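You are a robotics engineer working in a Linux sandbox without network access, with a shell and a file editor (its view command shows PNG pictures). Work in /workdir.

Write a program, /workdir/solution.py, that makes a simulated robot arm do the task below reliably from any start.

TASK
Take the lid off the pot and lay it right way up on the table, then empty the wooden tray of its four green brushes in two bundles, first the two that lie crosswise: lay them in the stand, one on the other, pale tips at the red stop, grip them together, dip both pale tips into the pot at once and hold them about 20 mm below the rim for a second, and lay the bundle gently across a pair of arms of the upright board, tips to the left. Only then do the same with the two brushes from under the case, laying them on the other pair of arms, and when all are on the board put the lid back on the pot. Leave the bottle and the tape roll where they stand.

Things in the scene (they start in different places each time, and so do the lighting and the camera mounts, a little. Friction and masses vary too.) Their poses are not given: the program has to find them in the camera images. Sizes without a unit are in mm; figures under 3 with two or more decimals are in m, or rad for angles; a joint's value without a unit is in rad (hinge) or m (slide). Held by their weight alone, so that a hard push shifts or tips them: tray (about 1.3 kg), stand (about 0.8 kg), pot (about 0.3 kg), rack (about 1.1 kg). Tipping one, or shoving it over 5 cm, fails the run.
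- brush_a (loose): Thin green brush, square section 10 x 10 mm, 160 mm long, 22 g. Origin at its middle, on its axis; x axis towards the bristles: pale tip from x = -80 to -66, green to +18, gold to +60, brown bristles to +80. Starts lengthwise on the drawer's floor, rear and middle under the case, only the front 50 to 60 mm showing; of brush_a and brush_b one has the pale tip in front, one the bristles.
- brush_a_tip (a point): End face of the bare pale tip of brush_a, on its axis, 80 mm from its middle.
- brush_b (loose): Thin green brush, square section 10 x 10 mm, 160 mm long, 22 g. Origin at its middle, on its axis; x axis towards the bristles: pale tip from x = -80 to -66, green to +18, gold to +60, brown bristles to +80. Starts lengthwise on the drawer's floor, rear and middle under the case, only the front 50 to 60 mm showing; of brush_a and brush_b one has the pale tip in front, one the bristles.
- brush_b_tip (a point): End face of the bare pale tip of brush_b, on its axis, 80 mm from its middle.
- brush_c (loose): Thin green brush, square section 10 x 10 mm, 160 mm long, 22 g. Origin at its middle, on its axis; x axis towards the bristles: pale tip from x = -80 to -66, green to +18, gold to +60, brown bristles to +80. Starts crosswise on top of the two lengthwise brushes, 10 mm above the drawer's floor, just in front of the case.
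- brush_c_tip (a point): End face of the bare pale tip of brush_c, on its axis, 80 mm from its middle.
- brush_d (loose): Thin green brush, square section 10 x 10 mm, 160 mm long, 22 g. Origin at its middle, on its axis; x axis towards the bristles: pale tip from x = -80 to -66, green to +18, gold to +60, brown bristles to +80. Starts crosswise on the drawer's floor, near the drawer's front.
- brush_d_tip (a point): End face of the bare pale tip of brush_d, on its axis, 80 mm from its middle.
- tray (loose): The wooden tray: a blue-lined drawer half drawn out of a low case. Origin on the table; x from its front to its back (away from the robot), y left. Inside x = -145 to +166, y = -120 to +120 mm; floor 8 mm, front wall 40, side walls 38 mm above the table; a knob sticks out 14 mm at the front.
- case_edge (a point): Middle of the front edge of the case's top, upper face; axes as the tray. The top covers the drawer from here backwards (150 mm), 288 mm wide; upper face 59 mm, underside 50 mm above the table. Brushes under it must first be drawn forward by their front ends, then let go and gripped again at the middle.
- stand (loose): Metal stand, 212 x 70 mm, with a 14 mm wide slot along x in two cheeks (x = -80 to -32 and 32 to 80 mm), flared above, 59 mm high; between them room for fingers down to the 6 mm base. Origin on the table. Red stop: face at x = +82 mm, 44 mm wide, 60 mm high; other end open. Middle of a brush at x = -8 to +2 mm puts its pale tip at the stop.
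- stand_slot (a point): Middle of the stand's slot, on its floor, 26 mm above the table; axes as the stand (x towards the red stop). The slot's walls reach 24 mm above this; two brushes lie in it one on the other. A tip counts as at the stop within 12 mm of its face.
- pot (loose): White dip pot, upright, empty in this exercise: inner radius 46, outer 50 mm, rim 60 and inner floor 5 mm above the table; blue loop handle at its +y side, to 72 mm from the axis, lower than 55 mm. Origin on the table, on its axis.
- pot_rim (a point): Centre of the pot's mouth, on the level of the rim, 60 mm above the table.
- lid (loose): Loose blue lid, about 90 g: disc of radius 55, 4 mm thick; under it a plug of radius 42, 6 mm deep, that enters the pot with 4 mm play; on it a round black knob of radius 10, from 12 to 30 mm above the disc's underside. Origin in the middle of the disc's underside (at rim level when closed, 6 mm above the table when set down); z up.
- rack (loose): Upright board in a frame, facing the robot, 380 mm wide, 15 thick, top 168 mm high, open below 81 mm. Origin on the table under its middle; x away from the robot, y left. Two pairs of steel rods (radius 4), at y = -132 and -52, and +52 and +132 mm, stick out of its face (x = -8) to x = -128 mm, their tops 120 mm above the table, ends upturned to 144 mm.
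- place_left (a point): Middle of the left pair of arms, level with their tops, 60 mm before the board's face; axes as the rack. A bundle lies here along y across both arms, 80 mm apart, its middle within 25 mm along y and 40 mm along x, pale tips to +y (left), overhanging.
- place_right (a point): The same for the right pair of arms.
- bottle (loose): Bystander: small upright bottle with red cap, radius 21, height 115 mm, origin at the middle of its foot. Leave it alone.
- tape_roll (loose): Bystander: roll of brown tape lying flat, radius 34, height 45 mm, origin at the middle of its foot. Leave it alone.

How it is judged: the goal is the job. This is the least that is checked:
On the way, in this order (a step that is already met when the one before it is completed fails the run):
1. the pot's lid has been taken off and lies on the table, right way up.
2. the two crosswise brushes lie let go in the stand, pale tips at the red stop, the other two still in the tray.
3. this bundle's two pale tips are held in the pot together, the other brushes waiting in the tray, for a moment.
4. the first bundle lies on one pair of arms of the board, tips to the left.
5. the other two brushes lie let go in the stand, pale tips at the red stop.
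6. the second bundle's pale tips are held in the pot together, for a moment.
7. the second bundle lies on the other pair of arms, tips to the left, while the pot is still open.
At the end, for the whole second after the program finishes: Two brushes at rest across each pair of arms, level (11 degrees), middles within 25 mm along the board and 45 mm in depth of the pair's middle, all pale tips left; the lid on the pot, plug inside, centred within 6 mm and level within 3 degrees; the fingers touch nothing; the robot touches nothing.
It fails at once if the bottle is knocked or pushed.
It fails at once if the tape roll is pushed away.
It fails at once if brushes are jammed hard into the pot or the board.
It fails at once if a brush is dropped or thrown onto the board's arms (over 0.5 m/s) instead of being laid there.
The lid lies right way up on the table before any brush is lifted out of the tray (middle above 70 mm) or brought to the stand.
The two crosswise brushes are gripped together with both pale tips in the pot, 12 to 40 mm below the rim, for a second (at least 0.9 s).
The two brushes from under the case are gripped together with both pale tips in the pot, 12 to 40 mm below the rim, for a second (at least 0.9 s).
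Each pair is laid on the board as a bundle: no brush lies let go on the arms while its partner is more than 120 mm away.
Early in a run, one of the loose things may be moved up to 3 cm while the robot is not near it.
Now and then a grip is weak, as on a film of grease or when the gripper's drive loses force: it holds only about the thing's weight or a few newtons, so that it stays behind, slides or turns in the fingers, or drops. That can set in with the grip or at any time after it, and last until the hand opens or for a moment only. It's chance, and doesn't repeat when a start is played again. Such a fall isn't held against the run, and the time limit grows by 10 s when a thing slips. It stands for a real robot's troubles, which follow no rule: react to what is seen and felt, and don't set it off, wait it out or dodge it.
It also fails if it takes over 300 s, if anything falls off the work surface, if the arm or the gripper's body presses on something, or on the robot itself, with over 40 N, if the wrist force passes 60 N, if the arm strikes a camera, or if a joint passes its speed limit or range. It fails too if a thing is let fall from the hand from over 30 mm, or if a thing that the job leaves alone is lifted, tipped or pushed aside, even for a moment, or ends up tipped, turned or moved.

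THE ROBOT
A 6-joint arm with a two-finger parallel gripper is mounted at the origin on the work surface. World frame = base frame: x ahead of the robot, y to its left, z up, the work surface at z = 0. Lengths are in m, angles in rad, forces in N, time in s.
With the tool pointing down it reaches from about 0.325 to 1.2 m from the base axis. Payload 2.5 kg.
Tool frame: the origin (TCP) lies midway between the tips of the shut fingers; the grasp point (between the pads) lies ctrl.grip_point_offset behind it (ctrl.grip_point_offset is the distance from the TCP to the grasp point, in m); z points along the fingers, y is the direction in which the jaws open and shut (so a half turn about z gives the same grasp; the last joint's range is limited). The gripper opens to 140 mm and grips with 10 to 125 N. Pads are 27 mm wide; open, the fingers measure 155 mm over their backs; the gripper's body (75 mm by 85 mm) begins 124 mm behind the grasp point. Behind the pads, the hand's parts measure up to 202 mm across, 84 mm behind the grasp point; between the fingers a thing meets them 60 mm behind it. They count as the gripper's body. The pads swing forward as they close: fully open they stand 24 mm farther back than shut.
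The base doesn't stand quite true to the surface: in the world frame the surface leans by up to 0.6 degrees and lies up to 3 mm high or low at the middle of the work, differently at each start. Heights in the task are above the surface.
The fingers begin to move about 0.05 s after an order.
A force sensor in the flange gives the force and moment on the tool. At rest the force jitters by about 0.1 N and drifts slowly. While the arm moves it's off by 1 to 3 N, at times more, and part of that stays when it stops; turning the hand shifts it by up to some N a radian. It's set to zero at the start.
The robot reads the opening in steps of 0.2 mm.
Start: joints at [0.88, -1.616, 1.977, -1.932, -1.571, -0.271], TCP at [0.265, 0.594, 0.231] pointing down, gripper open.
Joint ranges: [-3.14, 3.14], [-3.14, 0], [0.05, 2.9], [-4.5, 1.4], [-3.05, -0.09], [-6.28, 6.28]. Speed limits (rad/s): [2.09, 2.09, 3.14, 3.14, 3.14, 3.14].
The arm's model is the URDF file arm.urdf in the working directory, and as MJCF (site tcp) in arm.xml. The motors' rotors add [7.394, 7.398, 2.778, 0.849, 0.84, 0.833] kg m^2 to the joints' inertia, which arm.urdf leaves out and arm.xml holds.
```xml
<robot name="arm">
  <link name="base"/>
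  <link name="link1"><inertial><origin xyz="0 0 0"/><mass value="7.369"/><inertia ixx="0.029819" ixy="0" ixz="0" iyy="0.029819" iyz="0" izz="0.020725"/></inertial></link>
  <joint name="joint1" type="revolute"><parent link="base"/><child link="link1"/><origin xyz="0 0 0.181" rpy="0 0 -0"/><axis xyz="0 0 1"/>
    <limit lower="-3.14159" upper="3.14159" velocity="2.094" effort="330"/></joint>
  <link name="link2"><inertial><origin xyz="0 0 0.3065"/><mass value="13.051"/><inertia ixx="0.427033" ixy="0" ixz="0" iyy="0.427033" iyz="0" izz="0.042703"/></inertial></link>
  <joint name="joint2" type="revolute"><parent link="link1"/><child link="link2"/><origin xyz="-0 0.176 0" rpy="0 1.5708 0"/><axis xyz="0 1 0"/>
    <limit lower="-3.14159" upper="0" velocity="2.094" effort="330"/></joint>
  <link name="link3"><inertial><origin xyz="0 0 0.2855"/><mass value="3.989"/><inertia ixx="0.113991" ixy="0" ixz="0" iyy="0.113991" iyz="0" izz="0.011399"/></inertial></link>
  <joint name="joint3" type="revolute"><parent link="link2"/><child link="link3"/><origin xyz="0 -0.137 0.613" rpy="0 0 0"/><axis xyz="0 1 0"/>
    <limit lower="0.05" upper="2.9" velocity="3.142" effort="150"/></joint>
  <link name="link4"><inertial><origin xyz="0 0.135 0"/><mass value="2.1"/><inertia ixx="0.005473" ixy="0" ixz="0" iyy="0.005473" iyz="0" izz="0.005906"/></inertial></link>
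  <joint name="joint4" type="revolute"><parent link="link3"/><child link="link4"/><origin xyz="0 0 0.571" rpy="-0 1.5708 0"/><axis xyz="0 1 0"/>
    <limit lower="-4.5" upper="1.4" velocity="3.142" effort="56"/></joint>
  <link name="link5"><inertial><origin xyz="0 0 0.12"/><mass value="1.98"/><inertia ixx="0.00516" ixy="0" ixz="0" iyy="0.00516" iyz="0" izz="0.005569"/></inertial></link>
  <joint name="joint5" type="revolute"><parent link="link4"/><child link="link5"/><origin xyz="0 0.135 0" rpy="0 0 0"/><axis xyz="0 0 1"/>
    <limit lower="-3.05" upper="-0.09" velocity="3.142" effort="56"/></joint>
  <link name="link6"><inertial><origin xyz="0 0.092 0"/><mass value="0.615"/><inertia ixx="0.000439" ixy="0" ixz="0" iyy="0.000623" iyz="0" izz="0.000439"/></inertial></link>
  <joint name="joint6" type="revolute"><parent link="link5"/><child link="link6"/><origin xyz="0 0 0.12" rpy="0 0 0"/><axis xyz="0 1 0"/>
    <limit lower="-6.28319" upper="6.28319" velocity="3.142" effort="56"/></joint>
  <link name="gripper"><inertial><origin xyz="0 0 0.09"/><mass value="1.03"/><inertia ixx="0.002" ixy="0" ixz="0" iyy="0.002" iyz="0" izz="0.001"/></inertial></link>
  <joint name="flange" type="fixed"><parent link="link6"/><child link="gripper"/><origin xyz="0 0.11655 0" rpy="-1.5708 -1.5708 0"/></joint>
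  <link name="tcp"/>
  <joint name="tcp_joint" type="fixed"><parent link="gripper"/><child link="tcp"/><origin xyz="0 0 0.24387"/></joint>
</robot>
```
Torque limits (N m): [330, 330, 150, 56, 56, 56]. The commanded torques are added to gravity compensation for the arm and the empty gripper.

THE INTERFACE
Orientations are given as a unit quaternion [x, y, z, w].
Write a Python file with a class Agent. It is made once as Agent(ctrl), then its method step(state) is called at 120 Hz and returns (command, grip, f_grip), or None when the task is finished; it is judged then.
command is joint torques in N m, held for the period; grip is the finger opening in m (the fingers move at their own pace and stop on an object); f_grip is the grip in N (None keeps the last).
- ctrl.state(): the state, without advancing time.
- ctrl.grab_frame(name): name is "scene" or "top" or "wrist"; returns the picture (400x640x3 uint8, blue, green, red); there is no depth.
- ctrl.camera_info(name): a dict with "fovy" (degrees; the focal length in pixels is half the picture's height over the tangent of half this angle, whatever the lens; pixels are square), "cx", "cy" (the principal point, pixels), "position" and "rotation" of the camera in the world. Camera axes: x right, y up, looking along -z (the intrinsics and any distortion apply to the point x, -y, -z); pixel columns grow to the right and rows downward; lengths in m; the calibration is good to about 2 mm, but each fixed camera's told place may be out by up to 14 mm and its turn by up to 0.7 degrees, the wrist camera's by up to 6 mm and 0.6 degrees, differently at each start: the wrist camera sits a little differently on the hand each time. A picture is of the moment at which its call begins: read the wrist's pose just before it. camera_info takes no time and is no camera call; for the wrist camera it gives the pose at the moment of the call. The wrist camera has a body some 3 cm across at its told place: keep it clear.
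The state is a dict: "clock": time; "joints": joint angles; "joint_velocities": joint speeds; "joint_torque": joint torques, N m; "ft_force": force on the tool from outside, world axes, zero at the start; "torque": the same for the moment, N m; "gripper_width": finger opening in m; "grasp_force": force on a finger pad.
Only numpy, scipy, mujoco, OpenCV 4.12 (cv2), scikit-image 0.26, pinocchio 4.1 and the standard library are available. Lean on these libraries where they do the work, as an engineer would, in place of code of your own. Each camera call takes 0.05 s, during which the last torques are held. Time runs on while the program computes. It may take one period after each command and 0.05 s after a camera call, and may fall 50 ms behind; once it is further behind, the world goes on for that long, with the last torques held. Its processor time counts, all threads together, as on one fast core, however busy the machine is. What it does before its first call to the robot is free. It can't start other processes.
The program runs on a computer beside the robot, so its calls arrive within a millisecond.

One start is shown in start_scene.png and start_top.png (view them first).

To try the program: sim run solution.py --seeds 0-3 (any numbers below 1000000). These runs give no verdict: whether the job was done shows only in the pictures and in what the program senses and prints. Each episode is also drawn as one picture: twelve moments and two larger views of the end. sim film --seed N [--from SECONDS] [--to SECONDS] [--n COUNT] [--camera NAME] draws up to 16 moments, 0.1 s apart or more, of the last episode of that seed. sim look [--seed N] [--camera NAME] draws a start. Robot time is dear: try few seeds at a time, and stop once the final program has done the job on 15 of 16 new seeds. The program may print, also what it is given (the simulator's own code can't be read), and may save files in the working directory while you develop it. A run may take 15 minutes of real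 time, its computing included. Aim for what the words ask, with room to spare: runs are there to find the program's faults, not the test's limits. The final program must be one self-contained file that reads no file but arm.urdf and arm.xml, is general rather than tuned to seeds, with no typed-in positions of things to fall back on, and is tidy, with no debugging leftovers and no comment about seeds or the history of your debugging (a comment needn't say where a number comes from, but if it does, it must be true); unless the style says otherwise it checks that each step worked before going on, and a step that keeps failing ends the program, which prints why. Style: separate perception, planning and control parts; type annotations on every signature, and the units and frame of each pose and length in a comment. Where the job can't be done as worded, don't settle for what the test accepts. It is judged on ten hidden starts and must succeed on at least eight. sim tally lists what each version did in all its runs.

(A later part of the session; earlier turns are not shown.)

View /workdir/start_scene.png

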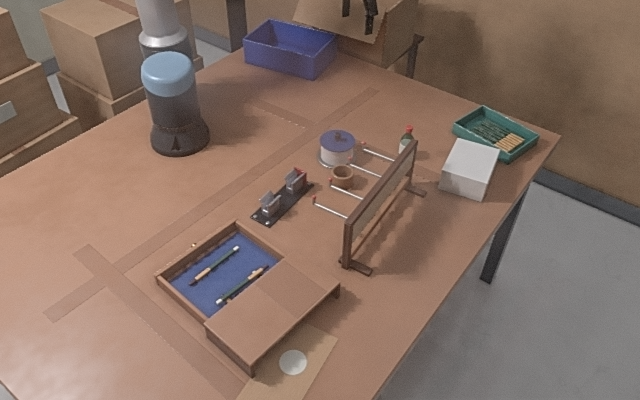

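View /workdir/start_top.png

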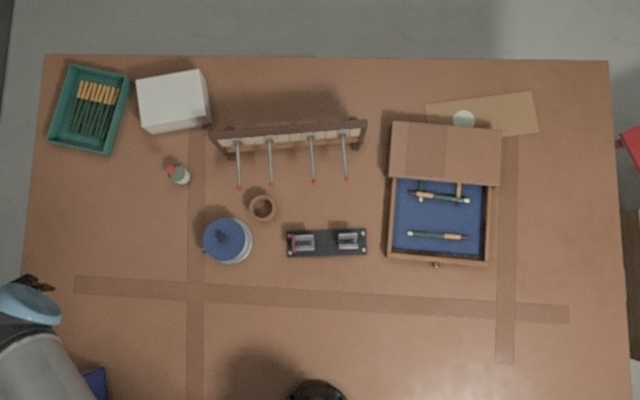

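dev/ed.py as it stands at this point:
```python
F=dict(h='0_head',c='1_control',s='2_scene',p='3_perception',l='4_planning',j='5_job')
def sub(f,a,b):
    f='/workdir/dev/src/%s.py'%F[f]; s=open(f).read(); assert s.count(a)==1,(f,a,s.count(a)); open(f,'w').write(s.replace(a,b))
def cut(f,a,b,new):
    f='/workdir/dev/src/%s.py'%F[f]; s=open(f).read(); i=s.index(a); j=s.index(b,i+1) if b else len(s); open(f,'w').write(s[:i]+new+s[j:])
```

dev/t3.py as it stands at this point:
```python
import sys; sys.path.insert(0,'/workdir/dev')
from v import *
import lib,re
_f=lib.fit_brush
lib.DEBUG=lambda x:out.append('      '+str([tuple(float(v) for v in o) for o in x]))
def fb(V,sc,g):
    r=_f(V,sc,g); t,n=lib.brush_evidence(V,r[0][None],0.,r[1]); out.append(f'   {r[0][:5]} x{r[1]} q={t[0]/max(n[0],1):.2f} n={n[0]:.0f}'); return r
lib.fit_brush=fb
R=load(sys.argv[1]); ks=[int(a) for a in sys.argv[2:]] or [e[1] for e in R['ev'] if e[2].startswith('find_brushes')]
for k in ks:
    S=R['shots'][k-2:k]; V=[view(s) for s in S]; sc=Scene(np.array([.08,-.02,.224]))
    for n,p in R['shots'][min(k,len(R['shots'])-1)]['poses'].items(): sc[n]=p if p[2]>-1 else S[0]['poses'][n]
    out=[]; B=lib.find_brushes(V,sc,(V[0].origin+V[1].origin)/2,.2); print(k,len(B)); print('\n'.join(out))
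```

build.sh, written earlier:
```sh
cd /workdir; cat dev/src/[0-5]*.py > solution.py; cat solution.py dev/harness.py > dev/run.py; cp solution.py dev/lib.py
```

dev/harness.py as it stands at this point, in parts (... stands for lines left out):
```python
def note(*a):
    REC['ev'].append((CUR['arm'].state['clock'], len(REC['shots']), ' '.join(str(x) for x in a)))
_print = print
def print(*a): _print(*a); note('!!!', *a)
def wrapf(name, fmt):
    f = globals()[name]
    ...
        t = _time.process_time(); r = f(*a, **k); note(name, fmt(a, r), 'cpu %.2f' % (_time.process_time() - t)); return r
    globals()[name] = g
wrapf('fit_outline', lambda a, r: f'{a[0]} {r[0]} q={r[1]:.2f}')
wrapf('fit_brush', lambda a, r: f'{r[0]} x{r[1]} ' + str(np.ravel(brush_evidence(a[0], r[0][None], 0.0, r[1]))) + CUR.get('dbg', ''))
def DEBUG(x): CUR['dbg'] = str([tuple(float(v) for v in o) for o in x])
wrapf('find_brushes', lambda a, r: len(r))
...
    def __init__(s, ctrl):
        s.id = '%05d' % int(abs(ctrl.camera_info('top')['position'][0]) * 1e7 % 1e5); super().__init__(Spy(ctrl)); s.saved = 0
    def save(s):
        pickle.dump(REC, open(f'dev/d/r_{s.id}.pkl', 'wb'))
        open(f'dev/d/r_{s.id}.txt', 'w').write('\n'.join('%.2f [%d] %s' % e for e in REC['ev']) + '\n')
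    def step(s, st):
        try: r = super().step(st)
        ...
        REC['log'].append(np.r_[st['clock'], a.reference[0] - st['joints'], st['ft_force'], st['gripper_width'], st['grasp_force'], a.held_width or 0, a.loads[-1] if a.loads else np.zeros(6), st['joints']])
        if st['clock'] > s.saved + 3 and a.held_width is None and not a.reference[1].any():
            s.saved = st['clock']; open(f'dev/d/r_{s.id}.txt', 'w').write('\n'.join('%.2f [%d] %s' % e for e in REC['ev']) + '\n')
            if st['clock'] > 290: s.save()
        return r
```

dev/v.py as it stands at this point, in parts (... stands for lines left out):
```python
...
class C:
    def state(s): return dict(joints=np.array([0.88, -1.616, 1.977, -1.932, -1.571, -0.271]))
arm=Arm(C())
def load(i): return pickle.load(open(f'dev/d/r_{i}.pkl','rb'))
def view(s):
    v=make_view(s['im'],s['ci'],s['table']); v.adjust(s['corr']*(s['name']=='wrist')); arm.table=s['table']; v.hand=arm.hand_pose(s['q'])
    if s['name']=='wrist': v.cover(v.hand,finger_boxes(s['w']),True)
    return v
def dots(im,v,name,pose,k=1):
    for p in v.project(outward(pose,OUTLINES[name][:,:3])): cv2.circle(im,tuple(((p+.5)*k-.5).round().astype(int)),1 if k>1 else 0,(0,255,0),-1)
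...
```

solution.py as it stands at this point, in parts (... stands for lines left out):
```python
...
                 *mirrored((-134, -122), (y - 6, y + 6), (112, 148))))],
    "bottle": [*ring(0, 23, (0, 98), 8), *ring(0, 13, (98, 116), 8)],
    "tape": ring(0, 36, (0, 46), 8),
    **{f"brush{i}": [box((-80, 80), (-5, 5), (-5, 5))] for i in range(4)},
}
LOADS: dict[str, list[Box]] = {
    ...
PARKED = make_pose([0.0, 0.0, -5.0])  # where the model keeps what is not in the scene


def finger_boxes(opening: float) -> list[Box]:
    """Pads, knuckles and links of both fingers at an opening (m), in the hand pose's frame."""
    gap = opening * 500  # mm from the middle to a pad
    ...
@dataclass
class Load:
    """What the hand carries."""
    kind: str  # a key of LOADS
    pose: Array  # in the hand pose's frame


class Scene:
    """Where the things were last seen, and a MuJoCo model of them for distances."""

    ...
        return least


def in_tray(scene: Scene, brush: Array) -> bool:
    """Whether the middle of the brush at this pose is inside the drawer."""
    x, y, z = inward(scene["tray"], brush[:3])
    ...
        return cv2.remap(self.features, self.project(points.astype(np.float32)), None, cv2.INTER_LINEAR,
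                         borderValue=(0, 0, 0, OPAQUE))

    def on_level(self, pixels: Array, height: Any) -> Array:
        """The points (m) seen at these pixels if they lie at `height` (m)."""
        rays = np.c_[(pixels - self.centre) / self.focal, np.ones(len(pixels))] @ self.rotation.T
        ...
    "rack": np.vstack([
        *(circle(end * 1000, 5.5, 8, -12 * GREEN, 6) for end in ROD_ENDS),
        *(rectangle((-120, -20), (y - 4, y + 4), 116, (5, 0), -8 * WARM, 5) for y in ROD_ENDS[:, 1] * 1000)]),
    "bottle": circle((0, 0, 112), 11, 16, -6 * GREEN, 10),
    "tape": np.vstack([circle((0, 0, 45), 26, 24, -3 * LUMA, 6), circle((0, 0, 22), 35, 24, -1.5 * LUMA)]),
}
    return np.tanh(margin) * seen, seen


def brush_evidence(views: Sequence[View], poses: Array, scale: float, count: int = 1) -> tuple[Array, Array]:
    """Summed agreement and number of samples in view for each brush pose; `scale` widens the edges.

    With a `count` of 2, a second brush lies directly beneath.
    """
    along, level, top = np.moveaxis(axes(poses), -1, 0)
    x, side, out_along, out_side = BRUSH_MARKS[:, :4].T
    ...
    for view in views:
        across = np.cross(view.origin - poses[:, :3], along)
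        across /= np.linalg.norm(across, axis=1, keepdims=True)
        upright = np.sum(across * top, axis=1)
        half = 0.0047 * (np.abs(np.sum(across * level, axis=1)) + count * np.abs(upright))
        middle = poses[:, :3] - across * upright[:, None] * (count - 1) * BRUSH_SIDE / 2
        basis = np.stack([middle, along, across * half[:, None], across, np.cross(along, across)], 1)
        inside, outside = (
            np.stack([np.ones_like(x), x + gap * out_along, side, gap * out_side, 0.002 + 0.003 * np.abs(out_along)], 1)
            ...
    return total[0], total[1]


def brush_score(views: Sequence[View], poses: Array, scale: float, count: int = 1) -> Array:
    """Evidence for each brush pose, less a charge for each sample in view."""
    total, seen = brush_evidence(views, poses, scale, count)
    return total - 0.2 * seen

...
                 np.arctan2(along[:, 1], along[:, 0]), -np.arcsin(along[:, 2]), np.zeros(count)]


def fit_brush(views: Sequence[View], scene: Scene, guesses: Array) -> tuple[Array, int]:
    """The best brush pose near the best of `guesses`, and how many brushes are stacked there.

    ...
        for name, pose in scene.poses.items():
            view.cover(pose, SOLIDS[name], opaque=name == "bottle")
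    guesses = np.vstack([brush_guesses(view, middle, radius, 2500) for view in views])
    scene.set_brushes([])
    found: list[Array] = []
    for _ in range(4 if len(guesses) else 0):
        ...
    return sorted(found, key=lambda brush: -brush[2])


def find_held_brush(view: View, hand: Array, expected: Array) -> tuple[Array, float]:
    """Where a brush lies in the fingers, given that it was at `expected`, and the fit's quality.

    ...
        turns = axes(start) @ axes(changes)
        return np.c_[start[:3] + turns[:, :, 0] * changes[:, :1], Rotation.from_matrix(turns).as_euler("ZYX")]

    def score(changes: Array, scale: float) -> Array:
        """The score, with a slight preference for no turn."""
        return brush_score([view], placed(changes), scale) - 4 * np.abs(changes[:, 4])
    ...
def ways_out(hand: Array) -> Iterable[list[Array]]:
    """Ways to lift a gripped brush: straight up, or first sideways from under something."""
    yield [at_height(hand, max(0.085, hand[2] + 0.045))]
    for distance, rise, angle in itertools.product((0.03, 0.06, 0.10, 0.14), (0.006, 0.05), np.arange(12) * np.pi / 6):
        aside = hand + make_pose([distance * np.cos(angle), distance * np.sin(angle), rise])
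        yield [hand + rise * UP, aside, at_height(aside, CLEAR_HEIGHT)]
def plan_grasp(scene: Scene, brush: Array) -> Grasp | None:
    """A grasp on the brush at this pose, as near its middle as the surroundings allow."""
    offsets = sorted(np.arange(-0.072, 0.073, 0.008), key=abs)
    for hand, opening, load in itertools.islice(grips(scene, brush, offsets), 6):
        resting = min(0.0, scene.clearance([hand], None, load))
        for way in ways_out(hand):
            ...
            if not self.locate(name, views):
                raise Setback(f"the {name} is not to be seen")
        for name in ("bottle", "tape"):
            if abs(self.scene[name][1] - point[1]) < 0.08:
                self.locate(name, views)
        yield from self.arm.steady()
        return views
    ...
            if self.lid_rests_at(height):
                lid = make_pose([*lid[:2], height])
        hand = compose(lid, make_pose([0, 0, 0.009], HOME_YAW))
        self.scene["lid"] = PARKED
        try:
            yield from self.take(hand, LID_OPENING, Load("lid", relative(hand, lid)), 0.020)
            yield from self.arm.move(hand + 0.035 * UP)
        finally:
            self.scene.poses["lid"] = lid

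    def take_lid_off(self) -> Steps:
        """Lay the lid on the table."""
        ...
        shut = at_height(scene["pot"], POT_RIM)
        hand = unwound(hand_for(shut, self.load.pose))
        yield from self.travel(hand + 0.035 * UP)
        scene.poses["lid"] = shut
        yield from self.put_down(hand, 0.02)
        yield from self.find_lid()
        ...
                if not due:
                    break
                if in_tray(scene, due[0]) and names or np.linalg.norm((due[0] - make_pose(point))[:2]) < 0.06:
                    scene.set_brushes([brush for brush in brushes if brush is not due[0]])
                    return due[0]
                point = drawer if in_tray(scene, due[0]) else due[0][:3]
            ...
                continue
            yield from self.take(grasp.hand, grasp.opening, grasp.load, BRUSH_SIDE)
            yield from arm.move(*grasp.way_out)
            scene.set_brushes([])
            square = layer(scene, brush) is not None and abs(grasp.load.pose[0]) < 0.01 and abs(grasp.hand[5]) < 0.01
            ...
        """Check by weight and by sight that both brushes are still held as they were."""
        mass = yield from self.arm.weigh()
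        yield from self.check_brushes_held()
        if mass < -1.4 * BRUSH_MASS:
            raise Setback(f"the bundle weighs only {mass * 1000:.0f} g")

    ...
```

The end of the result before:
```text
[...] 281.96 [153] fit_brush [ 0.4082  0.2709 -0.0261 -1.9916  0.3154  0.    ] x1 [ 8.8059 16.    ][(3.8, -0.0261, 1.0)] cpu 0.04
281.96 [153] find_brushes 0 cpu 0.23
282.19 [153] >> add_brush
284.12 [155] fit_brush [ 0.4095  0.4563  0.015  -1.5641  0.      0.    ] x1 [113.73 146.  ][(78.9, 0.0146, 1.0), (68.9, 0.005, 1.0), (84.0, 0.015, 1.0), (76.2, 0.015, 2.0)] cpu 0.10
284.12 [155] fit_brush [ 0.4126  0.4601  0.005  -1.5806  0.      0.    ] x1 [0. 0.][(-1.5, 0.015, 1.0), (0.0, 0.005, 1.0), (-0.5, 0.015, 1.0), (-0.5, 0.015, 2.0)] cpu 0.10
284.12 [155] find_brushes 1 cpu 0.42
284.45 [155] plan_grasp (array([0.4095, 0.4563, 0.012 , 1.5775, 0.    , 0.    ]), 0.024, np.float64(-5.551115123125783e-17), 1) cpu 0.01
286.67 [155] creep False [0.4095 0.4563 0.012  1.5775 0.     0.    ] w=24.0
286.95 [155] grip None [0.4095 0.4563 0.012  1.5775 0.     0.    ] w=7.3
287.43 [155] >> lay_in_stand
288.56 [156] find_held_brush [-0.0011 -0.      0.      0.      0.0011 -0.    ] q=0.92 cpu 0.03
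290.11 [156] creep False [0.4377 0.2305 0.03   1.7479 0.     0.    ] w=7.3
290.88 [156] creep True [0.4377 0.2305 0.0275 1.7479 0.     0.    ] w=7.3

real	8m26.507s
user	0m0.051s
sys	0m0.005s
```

```bash
cd /workdir; ls -la dev/d; python3 - <<'EOF'
import pickle
u=pickle._Unpickler(open('dev/d/r_49834.pkl','rb'))
try: u.load()
except Exception as e: print(type(e))
shots=[v for v in u.memo.values() if isinstance(v,dict) and 'im' in v and 'poses' in v]
print(len(shots))
ev=[]
for l in open('dev/d/r_49834.txt'):
    p=l.split(' ',2)
    try: ev.append((float(p[0]),int(p[1][1:-1]),p[2].strip()))
    except: pass
pickle.dump(dict(shots=shots,ev=[e for e in ev if e[1]<len(shots)],log=[]),open('dev/d/r_1.pkl','wb'))
EOF
python3 dev/v.py 1 17 18 22 23 26 27 28 32; python3 - <<'EOF'
import sys; sys.path.insert(0,'/workdir/dev')
from v import *
R=load(1); sc=Scene(np.array([.081,-.022,.224]))
for n,p in R['shots'][28]['poses'].items(): sc[n]=p; print(n,p)
ld=Load("bundle", make_pose([0, 0, .014], np.pi))
heading = make_pose(sc["pot"][:3], HOME_YAW)
tips = compose(heading, make_pose([0.011, 0, POT_RIM - DIP_DEPTH], pitch=DIP_PITCH))
hand = unwound(hand_for(compose(compose(tips, FLIP), make_pose([BRUSH_HALF, 0, 0])), ld.pose)); print(hand)
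print(sc.clearance([hand],.01,ld))
for c in sc.data.contact:
    if c.dist<.015: print(round(c.dist,4),sc.model.body(sc.model.geom_bodyid[c.geom1]).name,c.geom1,sc.model.body(sc.model.geom_bodyid[c.geom2]).name,c.geom2-sc.model.body('hand').geomadr[0],c.pos)
EOF
```

View /workdir/pics/m.png

```text
total 84376
drwxr-xr-x 2 agent agent     4096 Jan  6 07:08 .
drwxr-xr-x 4 agent agent     4096 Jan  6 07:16 ..
-rw-r--r-- 1 agent agent 10937688 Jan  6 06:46 probe.pkl
-rw-r--r-- 1 agent agent 67108864 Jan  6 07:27 r_49834.pkl
-rw-r--r-- 1 agent agent    37601 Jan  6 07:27 r_49834.txt
-rw-r--r-- 1 agent agent  8299879 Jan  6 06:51 sv_467459.pkl
<class 'EOFError'>
87
rack [0.7216 0.1041 0.     0.0841 0.     0.    ]
tray [ 0.5465 -0.2764  0.      0.1082  0.      0.    ]
stand [0.4359 0.234  0.     1.7579 0.     0.    ]
lid [ 0.2941  0.2571  0.0076  0.      0.019  -0.0166]
bottle [0.6074 0.3551 0.     0.     0.     0.    ]
tape [0.5336 0.1483 0.     0.     0.     0.    ]
pot [ 0.4257 -0.0008  0.      0.      0.      0.    ]
[ 0.4257 -0.0537  0.0891  1.5708  0.8378  0.    ]
-0.11408558982326097
-0.095 pot 31 hand 0 [ 0.4067 -0.018   0.0916]
-0.0921 pot 31 hand 0 [ 0.4104 -0.018   0.0916]
-0.095 pot 35 hand 1 [ 0.4447 -0.018   0.0916]
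-0.0921 pot 35 hand 1 [ 0.4409 -0.018   0.0916]
-0.1141 pot 31 held_bundle 15 [ 0.4125 -0.0723  0.1056]
-0.1005 pot 35 held_bundle 15 [ 0.4409 -0.0679  0.1007]
-0.1076 pot 35 held_bundle 15 [ 0.448  -0.0592  0.0989]
```

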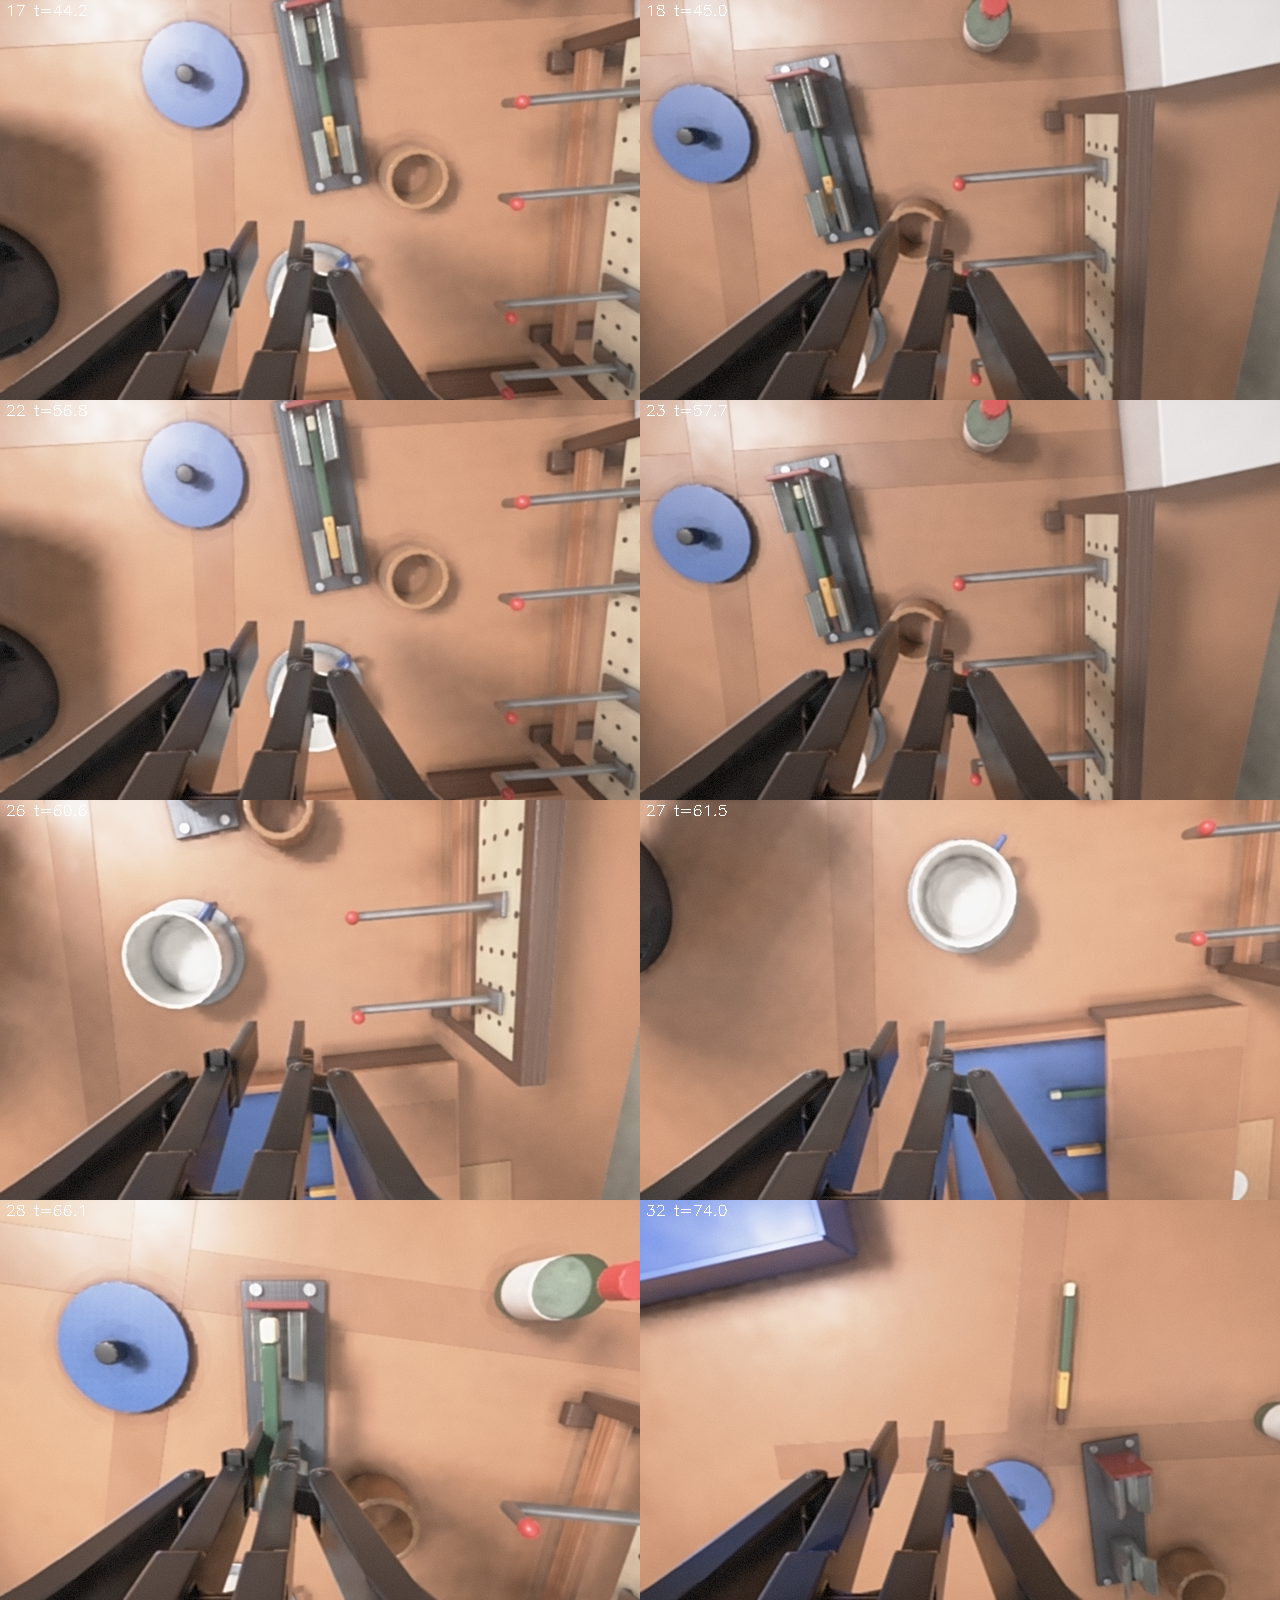

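```bash
cd /workdir; rm dev/d/r_49834.pkl; python3 - <<'EOF'
import sys,time; sys.path.insert(0,'/workdir/dev')
from v import *
from scipy.optimize import lsq_linear
print(mujoco.__version__)
R=load(1); sc=Scene(np.array([.081,-.022,.224]))
for n,p in R['shots'][28]['poses'].items(): sc[n]=p
ld=Load("bundle", make_pose([0, 0, .014], np.pi)); m,d=sc.model,sc.data
rng=np.random.default_rng(0); errs=[]; miss=0;tt=0;n=0
for i in range(25):
    hand=np.array([0.4257,-0.0537,0.0891,1.5708,0.8378,0])+rng.normal(size=6)*[.05,.1,.03,.5,.3,.1]*(i>0)*([1,1,1,0,0,0] if i%3==0 else 1)
    if i%3==0 and i: hand[4]=0
    sc.clearance([hand],.01,ld)
    for a in np.flatnonzero(m.geom_contype):
      for b in np.flatnonzero(m.geom_conaffinity):
        if np.linalg.norm(d.geom_xpos[a]-d.geom_xpos[b])>min(.12,np.linalg.norm(m.geom_size[a])+np.linalg.norm(m.geom_size[b])+.03): continue
        t=time.perf_counter(); g=mujoco.mj_geomDistance(m,d,a,b,.03,None); tt+=time.perf_counter()-t; n+=1
        A=np.c_[d.geom_xmat[a].reshape(3,3),-d.geom_xmat[b].reshape(3,3)]; s=np.r_[m.geom_size[a],m.geom_size[b]]
        r=lsq_linear(A,d.geom_xpos[b]-d.geom_xpos[a],(-s,s),method='bvls'); e=min(.03,np.linalg.norm(r.fun))
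        errs.append(abs(max(g,0)-e))
errs=np.array(errs); print(len(errs),errs.max(),(errs>2e-4).sum(),tt/n)
for ks in ((14,),(18,23,28),(18,23,28,37,39)):
    V=[view(R['shots'][k]) for k in ks]
    print(fit_outline('bottle',V,sc['bottle'],np.array([.03,.03,.012,0,0,0])),fit_outline('tape',V,sc['tape'],np.array([.03,.03,.01,0,0,0])))
V=[view(R['shots'][k]) for k in (26,27)]
for W in (V,V[:1],V[1:]): print(fit_outline('pot',W,sc['pot'],np.array([.03,.03,.004*(len(W)-1),0,0,0])))
EOF
```

```text
3.10.0
634 0.025312677625827708 7 6.028391165958913e-06
(array([ 0.5774,  0.3251, -0.012 ,  0.    ,  0.    ,  0.    ]), 0.0) (array([ 0.5036,  0.1183, -0.01  ,  0.    ,  0.    ,  0.    ]), 0.0)
(array([ 0.6116,  0.3653, -0.0105,  0.    ,  0.    ,  0.    ]), 0.8319067185924899) (array([ 0.5387,  0.1481, -0.0022,  0.    ,  0.    ,  0.    ]), 0.41158272669865537)
(array([ 0.6116,  0.3653, -0.0105,  0.    ,  0.    ,  0.    ]), 0.8419904708862305) (array([0.5345, 0.1513, 0.0046, 0.    , 0.    , 0.    ]), 0.3747308234206769)
(array([ 0.4258, -0.0009,  0.0006,  0.    ,  0.    ,  0.    ]), 0.5595752199490865)
(array([ 0.426 , -0.0011,  0.    ,  0.    ,  0.    ,  0.    ]), 0.5690669218699137)
(array([ 0.4252, -0.0005,  0.    ,  0.    ,  0.    ,  0.    ]), 0.5545174280802408)
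```

```bash
cd /workdir; python3 - <<'EOF'
import sys; sys.path.insert(0,'dev')
from ed import *
cut('s','class Scene:','def in_tray','''def placed_boxes(frames: Array, boxes: Sequence[Box]) -> Array:
    """Boxes given in each of the poses `frames` (n, 6), as (m, 5, 3): middle, half sizes (m), three axes."""
    poses, halves = (np.array(column) for column in zip(*boxes))
    turns = axes(frames)
    middles = frames[:, None, :3] + poses[:, :3] @ turns.swapaxes(1, 2)
    directions = (turns[:, None] @ axes(poses)).swapaxes(2, 3)
    halves = np.broadcast_to(halves, middles.shape)
    return np.concatenate([middles[:, :, None], halves[:, :, None], directions], axis=2).reshape(-1, 5, 3)


def separation(first: Array, second: Array) -> Array:
    """Widest gap (m) along any separating axis of each pair of placed boxes; negative where they overlap."""
    crossed = np.cross(first[:, 2:, None], second[:, None, 2:]).reshape(-1, 9, 3)
    lengths = np.linalg.norm(crossed, axis=2, keepdims=True)
    crossed = np.where(lengths > 1e-4, crossed / np.maximum(lengths, 1e-4), first[:, 2:3])
    normals = np.concatenate([first[:, 2:], second[:, 2:], crossed], axis=1)
    extents = np.concatenate([boxes[:, 2:] * boxes[:, 1, :, None] for boxes in (first, second)], axis=1)
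    apart = np.abs(np.einsum("nki,ni->nk", normals, second[:, 0] - first[:, 0]))
    return (apart - np.abs(normals @ extents.swapaxes(1, 2)).sum(axis=2)).max(axis=1)


class Scene:
    """Where the things were last seen, and how near the hand would come to them."""

    FAR = 0.03  # m; larger clearances are reported as this

    def __init__(self, camera: Array) -> None:
        """`camera` is the wrist camera's place (m) in the hand pose's frame."""
        self.poses: dict[str, Array] = {"table": np.zeros(6)}
        self.brushes: list[Array] = []  # poses of the brushes to keep clear of
        self.body = [*PALM, (make_pose(camera), np.full(3, 0.022))]

    def __getitem__(self, name: str) -> Array:
        """The pose of a thing."""
        return self.poses[name]

    def __setitem__(self, name: str, pose: Array) -> None:
        """Record the pose of a thing."""
        self.poses[name] = pose

    def clearance(self, hands: Sequence[Array], opening: float | None, load: Load | None = None) -> float:
        """Least gap (m) from the things to the load and, if `opening` (m) is given, the hand, over hand poses."""
        carried = [(compose(load.pose, pose), half) for pose, half in SOLIDS[load.kind]] if load else []
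        if opening is not None:
            carried += finger_boxes(opening) + self.body
        things = [(name, pose) for name, pose in self.poses.items() if not load or name != load.kind]
        things += [("brush", pose) for pose in self.brushes]
        moving = placed_boxes(np.array(hands), carried)
        fixed = np.concatenate([placed_boxes(pose[None], SOLIDS[name]) for name, pose in things])
        moving_reach, fixed_reach = (np.einsum("nji,nj->ni", np.abs(b[:, 2:]), b[:, 1]) for b in (moving, fixed))
        near = (np.abs(moving[:, None, 0] - fixed[:, 0]) < moving_reach[:, None] + fixed_reach + self.FAR).all(axis=2)
        rows, columns = np.nonzero(near)
        return float(separation(moving[rows], fixed[columns]).min(initial=self.FAR))

    def brush_clearance(self, brush: Array) -> float:
        """Least gap (m) between the things and a brush at this pose."""
        return self.clearance([brush], None, Load("brush", np.zeros(6)))


''')
cut('s','    **{f"brush{i}"','def finger_boxes','''    "brush": [box((-80, 80), (-5, 5), (-5, 5))],
    "bundle": [box((-80, 80), (-5, 5), (-10, 10))],
}


''')
sub('s','a key of LOADS','a key of SOLIDS')
sub('p','circle((0, 0, 112), 11','circle((0, 0, 103), 11')
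sub('p','''def brush_evidence(views: Sequence[View], poses: Array, scale: float, count: int = 1) -> tuple[Array, Array]:
    """Summed agreement and number of samples in view for each brush pose; `scale` widens the edges.

    With a `count` of 2, a second brush lies directly beneath.
    """''','''def brush_evidence(views: Sequence[View], poses: Array, scale: float) -> tuple[Array, Array]:
    """Summed agreement and number of samples in view for each brush pose; `scale` widens the edges."""''')
sub('p','''        upright = np.sum(across * top, axis=1)
        half = 0.0047 * (np.abs(np.sum(across * level, axis=1)) + count * np.abs(upright))
        middle = poses[:, :3] - across * upright[:, None] * (count - 1) * BRUSH_SIDE / 2
        basis = np.stack([middle, along,''','''        half = 0.0047 * (np.abs(np.sum(across * level, axis=1)) + np.abs(np.sum(across * top, axis=1)))
        basis = np.stack([poses[:, :3], along,''')
sub('p','scale: float, count: int = 1) -> Array:','scale: float) -> Array:')
sub('p','brush_evidence(views, poses, scale, count)','brush_evidence(views, poses, scale)')
cut('p','def fit_brush','def find_held_brush','''def fit_brush(views: Sequence[View], scene: Scene, guesses: Array) -> Array:
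    """The best brush pose near the best of `guesses`.

    A brush is taken to lie flat, with a pitch of exactly zero, unless the views clearly show it in
    another pose that is not inside or above everything.
    """
    spread = np.array([0.003, 0.003, 0.006, 0.04, 0.06, 0.0])
    score = partial(brush_score, views)
    rough = refine(score, guesses, spread, rounds=4)
    slides = rough + np.outer(np.arange(-0.08, 0.08, 0.002), make_pose(axes(rough)[:, 0]))
    free = refine(score, np.vstack([slides, slides * [1, 1, 1, 1, -1, 1] + FLIP]), 0.7 * spread, rounds=8)
    ray = free[:3] - np.mean([view.origin for view in views], axis=0)
    options = [(0.95 * score(free[None], 0.0)[0] - 1.5, free)]
    for height in support_height(scene, free) + BRUSH_SIDE * np.array([0.5, 1.5]):
        if abs(free[4]) < 0.45 and abs(free[2] - height) < 0.03:
            start = make_pose(free[:3] + ray * (height - free[2]) / ray[2], free[3])
            flat = refine(score, start[None], spread * [0.7, 0.7, 0, 0.4, 0, 0], rounds=7)
            options.append((score(flat[None], 0.0)[0], flat))
    DEBUG([(round(o[0], 1), round(o[1][2], 4), round(scene.brush_clearance(o[1]), 4)) for o in options])

    def merit(option: tuple[float, Array]) -> float:
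        """An option's score, less a charge for each mm that it is sunk into things or floats."""
        gap = scene.brush_clearance(option[1])
        return option[0] - 1500 * max(0.0, -gap - 0.002, gap - 0.012)

    return max(options, key=merit)[1]


def find_brushes(views: Sequence[View], scene: Scene, middle: Array, radius: float) -> list[Array]:
    """Poses of the brushes within about `radius` (m) of the point `middle`, highest first."""
    for view in views:
        view.cover(scene["stand"], MIRRORS)
        for name in scene.poses.keys() - {"table"}:
            view.cover(scene[name], SOLIDS[name], opaque=name == "bottle")
    guesses = np.vstack([brush_guesses(view, middle, radius, 2500) for view in views])
    scene.brushes, found = [], []
    for _ in range(4 if len(guesses) else 0):
        parts = np.array_split(guesses, len(guesses) // 500 + 1)
        scores = np.concatenate([brush_score(views, part, 1.0) for part in parts])
        if scores.max() < 2.0:
            break
        guesses = guesses[np.argsort(-scores)[:2000]]
        pose = fit_brush(views, scene, guesses[:60])
        total, seen = brush_evidence(views, pose[None], 0.0)
        if total[0] < max(9.0 * len(views), 0.42 * seen[0]):
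            break
        if -0.006 < scene.brush_clearance(pose) < 0.025:
            found.append(pose)
        for view in views:
            view.cover(pose, SOLIDS["brush"], opaque=True)
    for pose in [pose for pose in found if layer(scene, pose) == 1]:
        scene.brushes = [other for other in found if other is not pose]
        if scene.brush_clearance(pose - 0.003 * UP) > 0.001:  # it rests on a brush that it hides
            found.append(pose - BRUSH_SIDE * UP)
    scene.brushes = []
    return sorted(found, key=lambda brush: -brush[2])


''')
sub('p','''    def on_level(''','''    def shows(self, point: Array) -> bool:
        """Whether a point (m) is in the picture and not behind the hand."""
        return bool(self.sample(point[None, None])[0, 0, 3] < 1)

    def on_level(''')
sub('j','''            if abs(self.scene[name][1] - point[1]) < 0.08:
                self.locate(name, views)''','''            top = outward(self.scene[name], OUTLINES[name][0, :3] * [0, 0, 1])
            if all(view.shows(top) for view in views):
                self.locate(name, views)''')
sub('j','''        self.scene["lid"] = PARKED
        try:
            yield from self.take(hand, LID_OPENING, Load("lid", relative(hand, lid)), 0.020)
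            yield from self.arm.move(hand + 0.035 * UP)
        finally:
            self.scene.poses["lid"] = lid
''','''        yield from self.take(hand, LID_OPENING, Load("lid", relative(hand, lid)), 0.020)
        yield from self.arm.move(hand + 0.035 * UP)
''')
sub('j','scene.poses["lid"] = shut','scene["lid"] = shut')
sub('j','scene.set_brushes([brush for brush in brushes if brush is not due[0]])','scene.brushes = [brush for brush in brushes if brush is not due[0]]')
sub('j','scene.set_brushes([])','scene.brushes = []')
sub('j','mass < -1.4','mass < 1.4')
sub('l','''    for distance, rise, angle in itertools.product((0.03, 0.06, 0.10, 0.14), (0.006, 0.05), np.arange(12) * np.pi / 6):''','''    for distance, rise, angle in itertools.product((0.04, 0.09, 0.14), (0.006, 0.05), np.arange(8) * np.pi / 4):''')
sub('l','grips(scene, brush, offsets), 6)','grips(scene, brush, offsets), 3)')
s=open('dev/harness.py').read()
a=s.index("wrapf('fit_brush'"); b=s.index("def DEBUG")
s=s[:a]+"wrapf('fit_brush', lambda a, r: f'{r[:5]} ' + str(np.ravel(brush_evidence(a[0], r[None], 0.0)).round()) + CUR.get('dbg', ''))\n"+s[b:]
s=s.replace("""        pickle.dump(REC, open(f'dev/d/r_{s.id}.pkl', 'wb'))
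""","""        for sh in REC['shots']: sh['im'] = cv2.imencode('.jpg', sh['im'], [cv2.IMWRITE_JPEG_QUALITY, 98, cv2.IMWRITE_JPEG_SAMPLING_FACTOR, cv2.IMWRITE_JPEG_SAMPLING_FACTOR_444])[1]
        REC['log'] = np.array(REC['log'], np.float32)
        pickle.dump(REC, open(f'dev/d/r_{s.id}.pkl', 'wb'))
""")
s=s.replace("""        a = s.arm
""","""        a = s.arm
        if CUR.get('setbacks', 0) > MAX_SETBACKS or st['clock'] > MAX_TIME or CUR.get('stop'): _print('harness stop'); r = None
""").replace("            if st['clock'] > 290: s.save()\n","")
s=s.replace("def print(*a): _print(*a); note('!!!', *a)","def print(*a): _print(*a); note('!!!', *a); CUR['setbacks'] = CUR.get('setbacks', 0) + 1\nMAX_SETBACKS, MAX_TIME = 3, 260")
open('dev/harness.py','w').write(s)
s=open('dev/v.py').read()
s=s.replace("def load(i): return pickle.load(open(f'dev/d/r_{i}.pkl','rb'))","""def load(i):
    R=pickle.load(open(f'dev/d/r_{i}.pkl','rb'))
    for s in R['shots']:
        if s['im'].ndim<3: s['im']=cv2.imdecode(s['im'],1)
    return R""")
open('dev/v.py','w').write(s)
open('dev/t3.py','w').write('''import sys,time; sys.path.insert(0,'/workdir/dev')
from v import *
import lib
_f=lib.fit_brush
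def dbg(x): global D; D=str([tuple(float(v) for v in o) for o in x])
lib.DEBUG=dbg
def fb(V,sc,g):
    r=_f(V,sc,g); t,n=lib.brush_evidence(V,r[None],0.); out.append(f'   {r[:5]} q={t[0]/max(n[0],1):.2f} n={n[0]:.0f} {D}'); return r
lib.fit_brush=fb
def scene_at(R,k):
    sc=Scene(np.array([.081,-.022,.224]))
    for n,p in R['shots'][min(k,len(R['shots'])-1)]['poses'].items(): sc[n]=p
    return sc
def find(R,k):
    global out
    V=[view(s) for s in R['shots'][k-2:k]]; sc=scene_at(R,k); out=[]
    v=max(V,key=lambda v:-v.origin[1]); return sc,V,lib.find_brushes(V,sc,v.origin+[0,.018,0],.2)
if __name__=='__main__':
  R=load(sys.argv[1]); ks=[int(a) for a in sys.argv[2:]] or [e[1] for e in R['ev'] if e[2].startswith('find_brushes')]
  for k in ks:
    t=time.process_time(); sc,V,B=find(R,k); print(k,[round(float(b[2]),3) for b in B],'%.2f'%(time.process_time()-t)); print('\\n'.join(out))
''')
EOF
sh dev/build.sh; OPENBLAS_NUM_THREADS=1 python3 dev/t3.py 1 14 16 19 21 24 33 36 38 40 46 48 50 53 55 59 61; python3 - <<'EOF'
import sys,time; sys.path.insert(0,'/workdir/dev')
from t3 import *
R=load(1); sc=scene_at(R,28); ld=Load("bundle", make_pose([0, 0, .014], np.pi))
for f in (lambda:plan_dip(sc,ld),lambda:sc.clearance([plan_dip(sc,ld)],.01,ld),lambda:plan_hang(sc,ld,0),lambda:plan_grasp(sc,compose(sc['stand'],make_pose([-.002,0,.031],np.pi))),
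  lambda:plan_grasp(sc,compose(sc['rack'],make_pose([-.068,.092,.005],-np.pi/2))),lambda:plan_grasp(sc,compose(sc['rack'],make_pose([-.02,.092,.005],-np.pi/2))),
  lambda:plan_grasp(sc,compose(sc['pot'],make_pose([0,-.024,.052],-np.pi/2,-.56))),lambda:route(sc,make_pose([.5,-.3,.085],-1.5),make_pose([.43,.23,.085],1.7),.01,Load('brush',FLIP))):
    t=time.process_time(); r=f(); print(r,'%.3f'%(time.process_time()-t))
EOF
```

```text
14 [] 0.25

16 [0.023, 0.013, 0.013, 0.013] 0.86
   [ 0.4562 -0.2983  0.013  -1.3999  0.    ] q=0.82 n=146 [(85.0, 0.0125, -0.0008), (91.0, 0.013, 0.0), (67.9, 0.023, 0.01)]
   [ 0.5576 -0.281   0.023   1.6439  0.    ] q=0.82 n=146 [(84.2, 0.022, 0.0079), (76.1, 0.013, 0.0), (89.9, 0.023, 0.01)]
   [ 0.6137 -0.233   0.013   0.0932  0.    ] q=0.83 n=48 [(28.4, 0.0077, -0.0103), (30.4, 0.013, 0.0), (26.8, 0.023, 0.01)]
   [ 0.6254 -0.316   0.013  -3.0492  0.    ] q=0.66 n=44 [(18.6, 0.0068, -0.0086), (20.2, 0.013, 0.0), (17.2, 0.023, 0.01)]
19 [0.031] 0.40
   [ 0.4365  0.2302  0.031  -1.4158  0.    ] q=0.63 n=81 [(36.3, 0.0317, -0.005), (34.8, 0.031, -0.0007), (30.1, 0.041, -0.0043)]
21 [0.013, 0.013, 0.013] 0.72
   [ 0.4561 -0.2983  0.013  -1.3991  0.    ] q=0.82 n=146 [(84.6, 0.0127, -0.0007), (90.6, 0.013, 0.0), (67.0, 0.023, 0.01)]
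   [ 0.613  -0.2327  0.013   0.099   0.    ] q=0.86 n=70 [(43.5, 0.0074, -0.0114), (45.9, 0.013, 0.0), (37.3, 0.023, 0.01)]
   [ 0.6215 -0.315   0.013  -3.0144  0.    ] q=0.70 n=60 [(27.1, 0.0137, -0.0011), (30.0, 0.013, 0.0), (25.5, 0.023, 0.01)]
24 [0.041, 0.031] 0.39
   [ 0.4362  0.2309  0.041  -1.3774  0.    ] q=0.76 n=101 [(54.6, 0.0448, 0.0003), (42.6, 0.031, 0.0), (56.7, 0.041, 0.0012)]
33 [0.015, 0.005] 0.40
   [ 0.3509  0.441   0.015  -1.567   0.    ] q=0.78 n=146 [(79.2, 0.0152, 0.0084), (70.0, 0.005, 0.0), (84.8, 0.015, 0.01)]
36 [0.031] 0.39
   [ 0.4364  0.2306  0.031  -1.4133  0.    ] q=0.64 n=81 [(38.6, 0.0328, -0.0104), (35.4, 0.031, -0.0004), (32.7, 0.041, -0.0048)]
38 [0.031] 0.50
   [ 0.4365  0.2313  0.031  -1.4158  0.    ] q=0.66 n=80 [(38.1, 0.0343, -0.0045), (36.7, 0.031, -0.0007), (33.0, 0.041, -0.0038)]
   [ 0.4329  0.2325  0.005  -1.3456  0.    ] q=0.18 n=4 [(1.1, 0.0253, -0.0122), (-0.1, 0.005, -0.01), (0.2, 0.015, -0.0122)]
40 [0.031] 0.52
   [ 0.4341  0.2307  0.031  -1.3874  0.    ] q=0.61 n=85 [(36.1, 0.0306, -0.0105), (34.6, 0.031, -0.0006), (29.5, 0.041, -0.0032)]
   [0.3483 0.4628 0.005  1.5818 0.    ] q=0.58 n=9 [(1.8, 0.0055, -0.0037), (3.5, 0.005, 0.0), (3.3, 0.015, 0.01)]
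46 [0.023, 0.013] 0.30
   [ 0.6009 -0.2326  0.023   0.0651  0.    ] q=0.42 n=44 [(22.4, -0.0019, -0.0336), (9.4, 0.013, 0.0), (9.8, 0.023, 0.01)]
48 [0.031] 0.40
   [ 0.4349  0.2323  0.031  -1.4477  0.    ] q=0.64 n=73 [(31.5, 0.0308, -0.0105), (31.9, 0.031, -0.0043), (27.3, 0.041, -0.0009)]
50 [0.005, 0.005] 0.57
   [ 0.4109  0.4569  0.005  -1.5853  0.    ] q=0.77 n=146 [(78.1, 0.006, -0.0006), (83.6, 0.005, 0.0), (62.7, 0.015, 0.01)]
   [ 0.3526  0.4414  0.005  -1.5651  0.    ] q=0.73 n=146 [(72.3, 0.0056, 0.0003), (77.6, 0.005, 0.0), (56.5, 0.015, 0.01)]
53 [0.031] 0.51
   [ 0.4358  0.23    0.031  -1.3976  0.    ] q=0.63 n=84 [(36.5, 0.0317, -0.0112), (36.0, 0.031, -0.0003), (28.2, 0.041, -0.0039)]
   [ 0.3537  0.4419  0.005  -1.5993  0.    ] q=0.44 n=14 [(1.7, 0.0054, -0.0079), (3.3, 0.005, 0.0), (3.2, 0.015, 0.01)]
55 [0.013, 0.013] 0.55
   [ 0.6129 -0.233   0.013   0.0944  0.    ] q=0.85 n=70 [(43.4, 0.0083, -0.0097), (45.7, 0.013, 0.0), (37.4, 0.023, 0.01)]
   [ 0.6214 -0.3153  0.013  -3.0215  0.    ] q=0.69 n=60 [(26.7, 0.0118, -0.0013), (29.7, 0.013, 0.0), (25.2, 0.023, 0.01)]
59 [0.013] 0.30
   [ 0.6043 -0.2354  0.013   0.0709  0.    ] q=0.47 n=40 [(22.2, -0.0023, -0.0339), (11.0, 0.013, 0.0), (9.7, 0.023, 0.01)]
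61 [0.031] 0.40
   [ 0.4361  0.23    0.031  -1.4121  0.    ] q=0.62 n=77 [(32.3, 0.0303, -0.0086), (32.2, 0.031, -0.0011), (28.8, 0.041, 0.0018)]
[ 0.4257 -0.0537  0.0891  1.5708  0.8378  0.    ] 0.023
0.018307512318675466 0.022
[0.6461 0.1901 0.116  1.6549 0.     0.    ] 0.007
Grasp(hand=array([0.4363, 0.232 , 0.028 , 1.7579, 0.    , 0.    ]), opening=0.024, load=Load(kind='brush', pose=array([-0.    ,  0.    ,  0.003 ,  3.1416,  0.    ,  0.    ])), way_out=[array([0.4363, 0.232 , 0.085 , 1.7579, 0.    , 0.    ])]) 0.011
None 0.235
None 0.235
Grasp(hand=array([ 0.4257, -0.0264,  0.0495,  1.5708,  0.56  ,  0.    ]), opening=0.024, load=Load(kind='brush', pose=array([-0.    ,  0.    ,  0.003 ,  3.1416,  0.    ,  0.    ])), way_out=[array([ 0.4257, -0.0264,  0.0945,  1.5708,  0.56  ,  0.    ])]) 0.010
[array([0.43 , 0.23 , 0.085, 1.7  , 0.   , 0.   ])] 0.011
```

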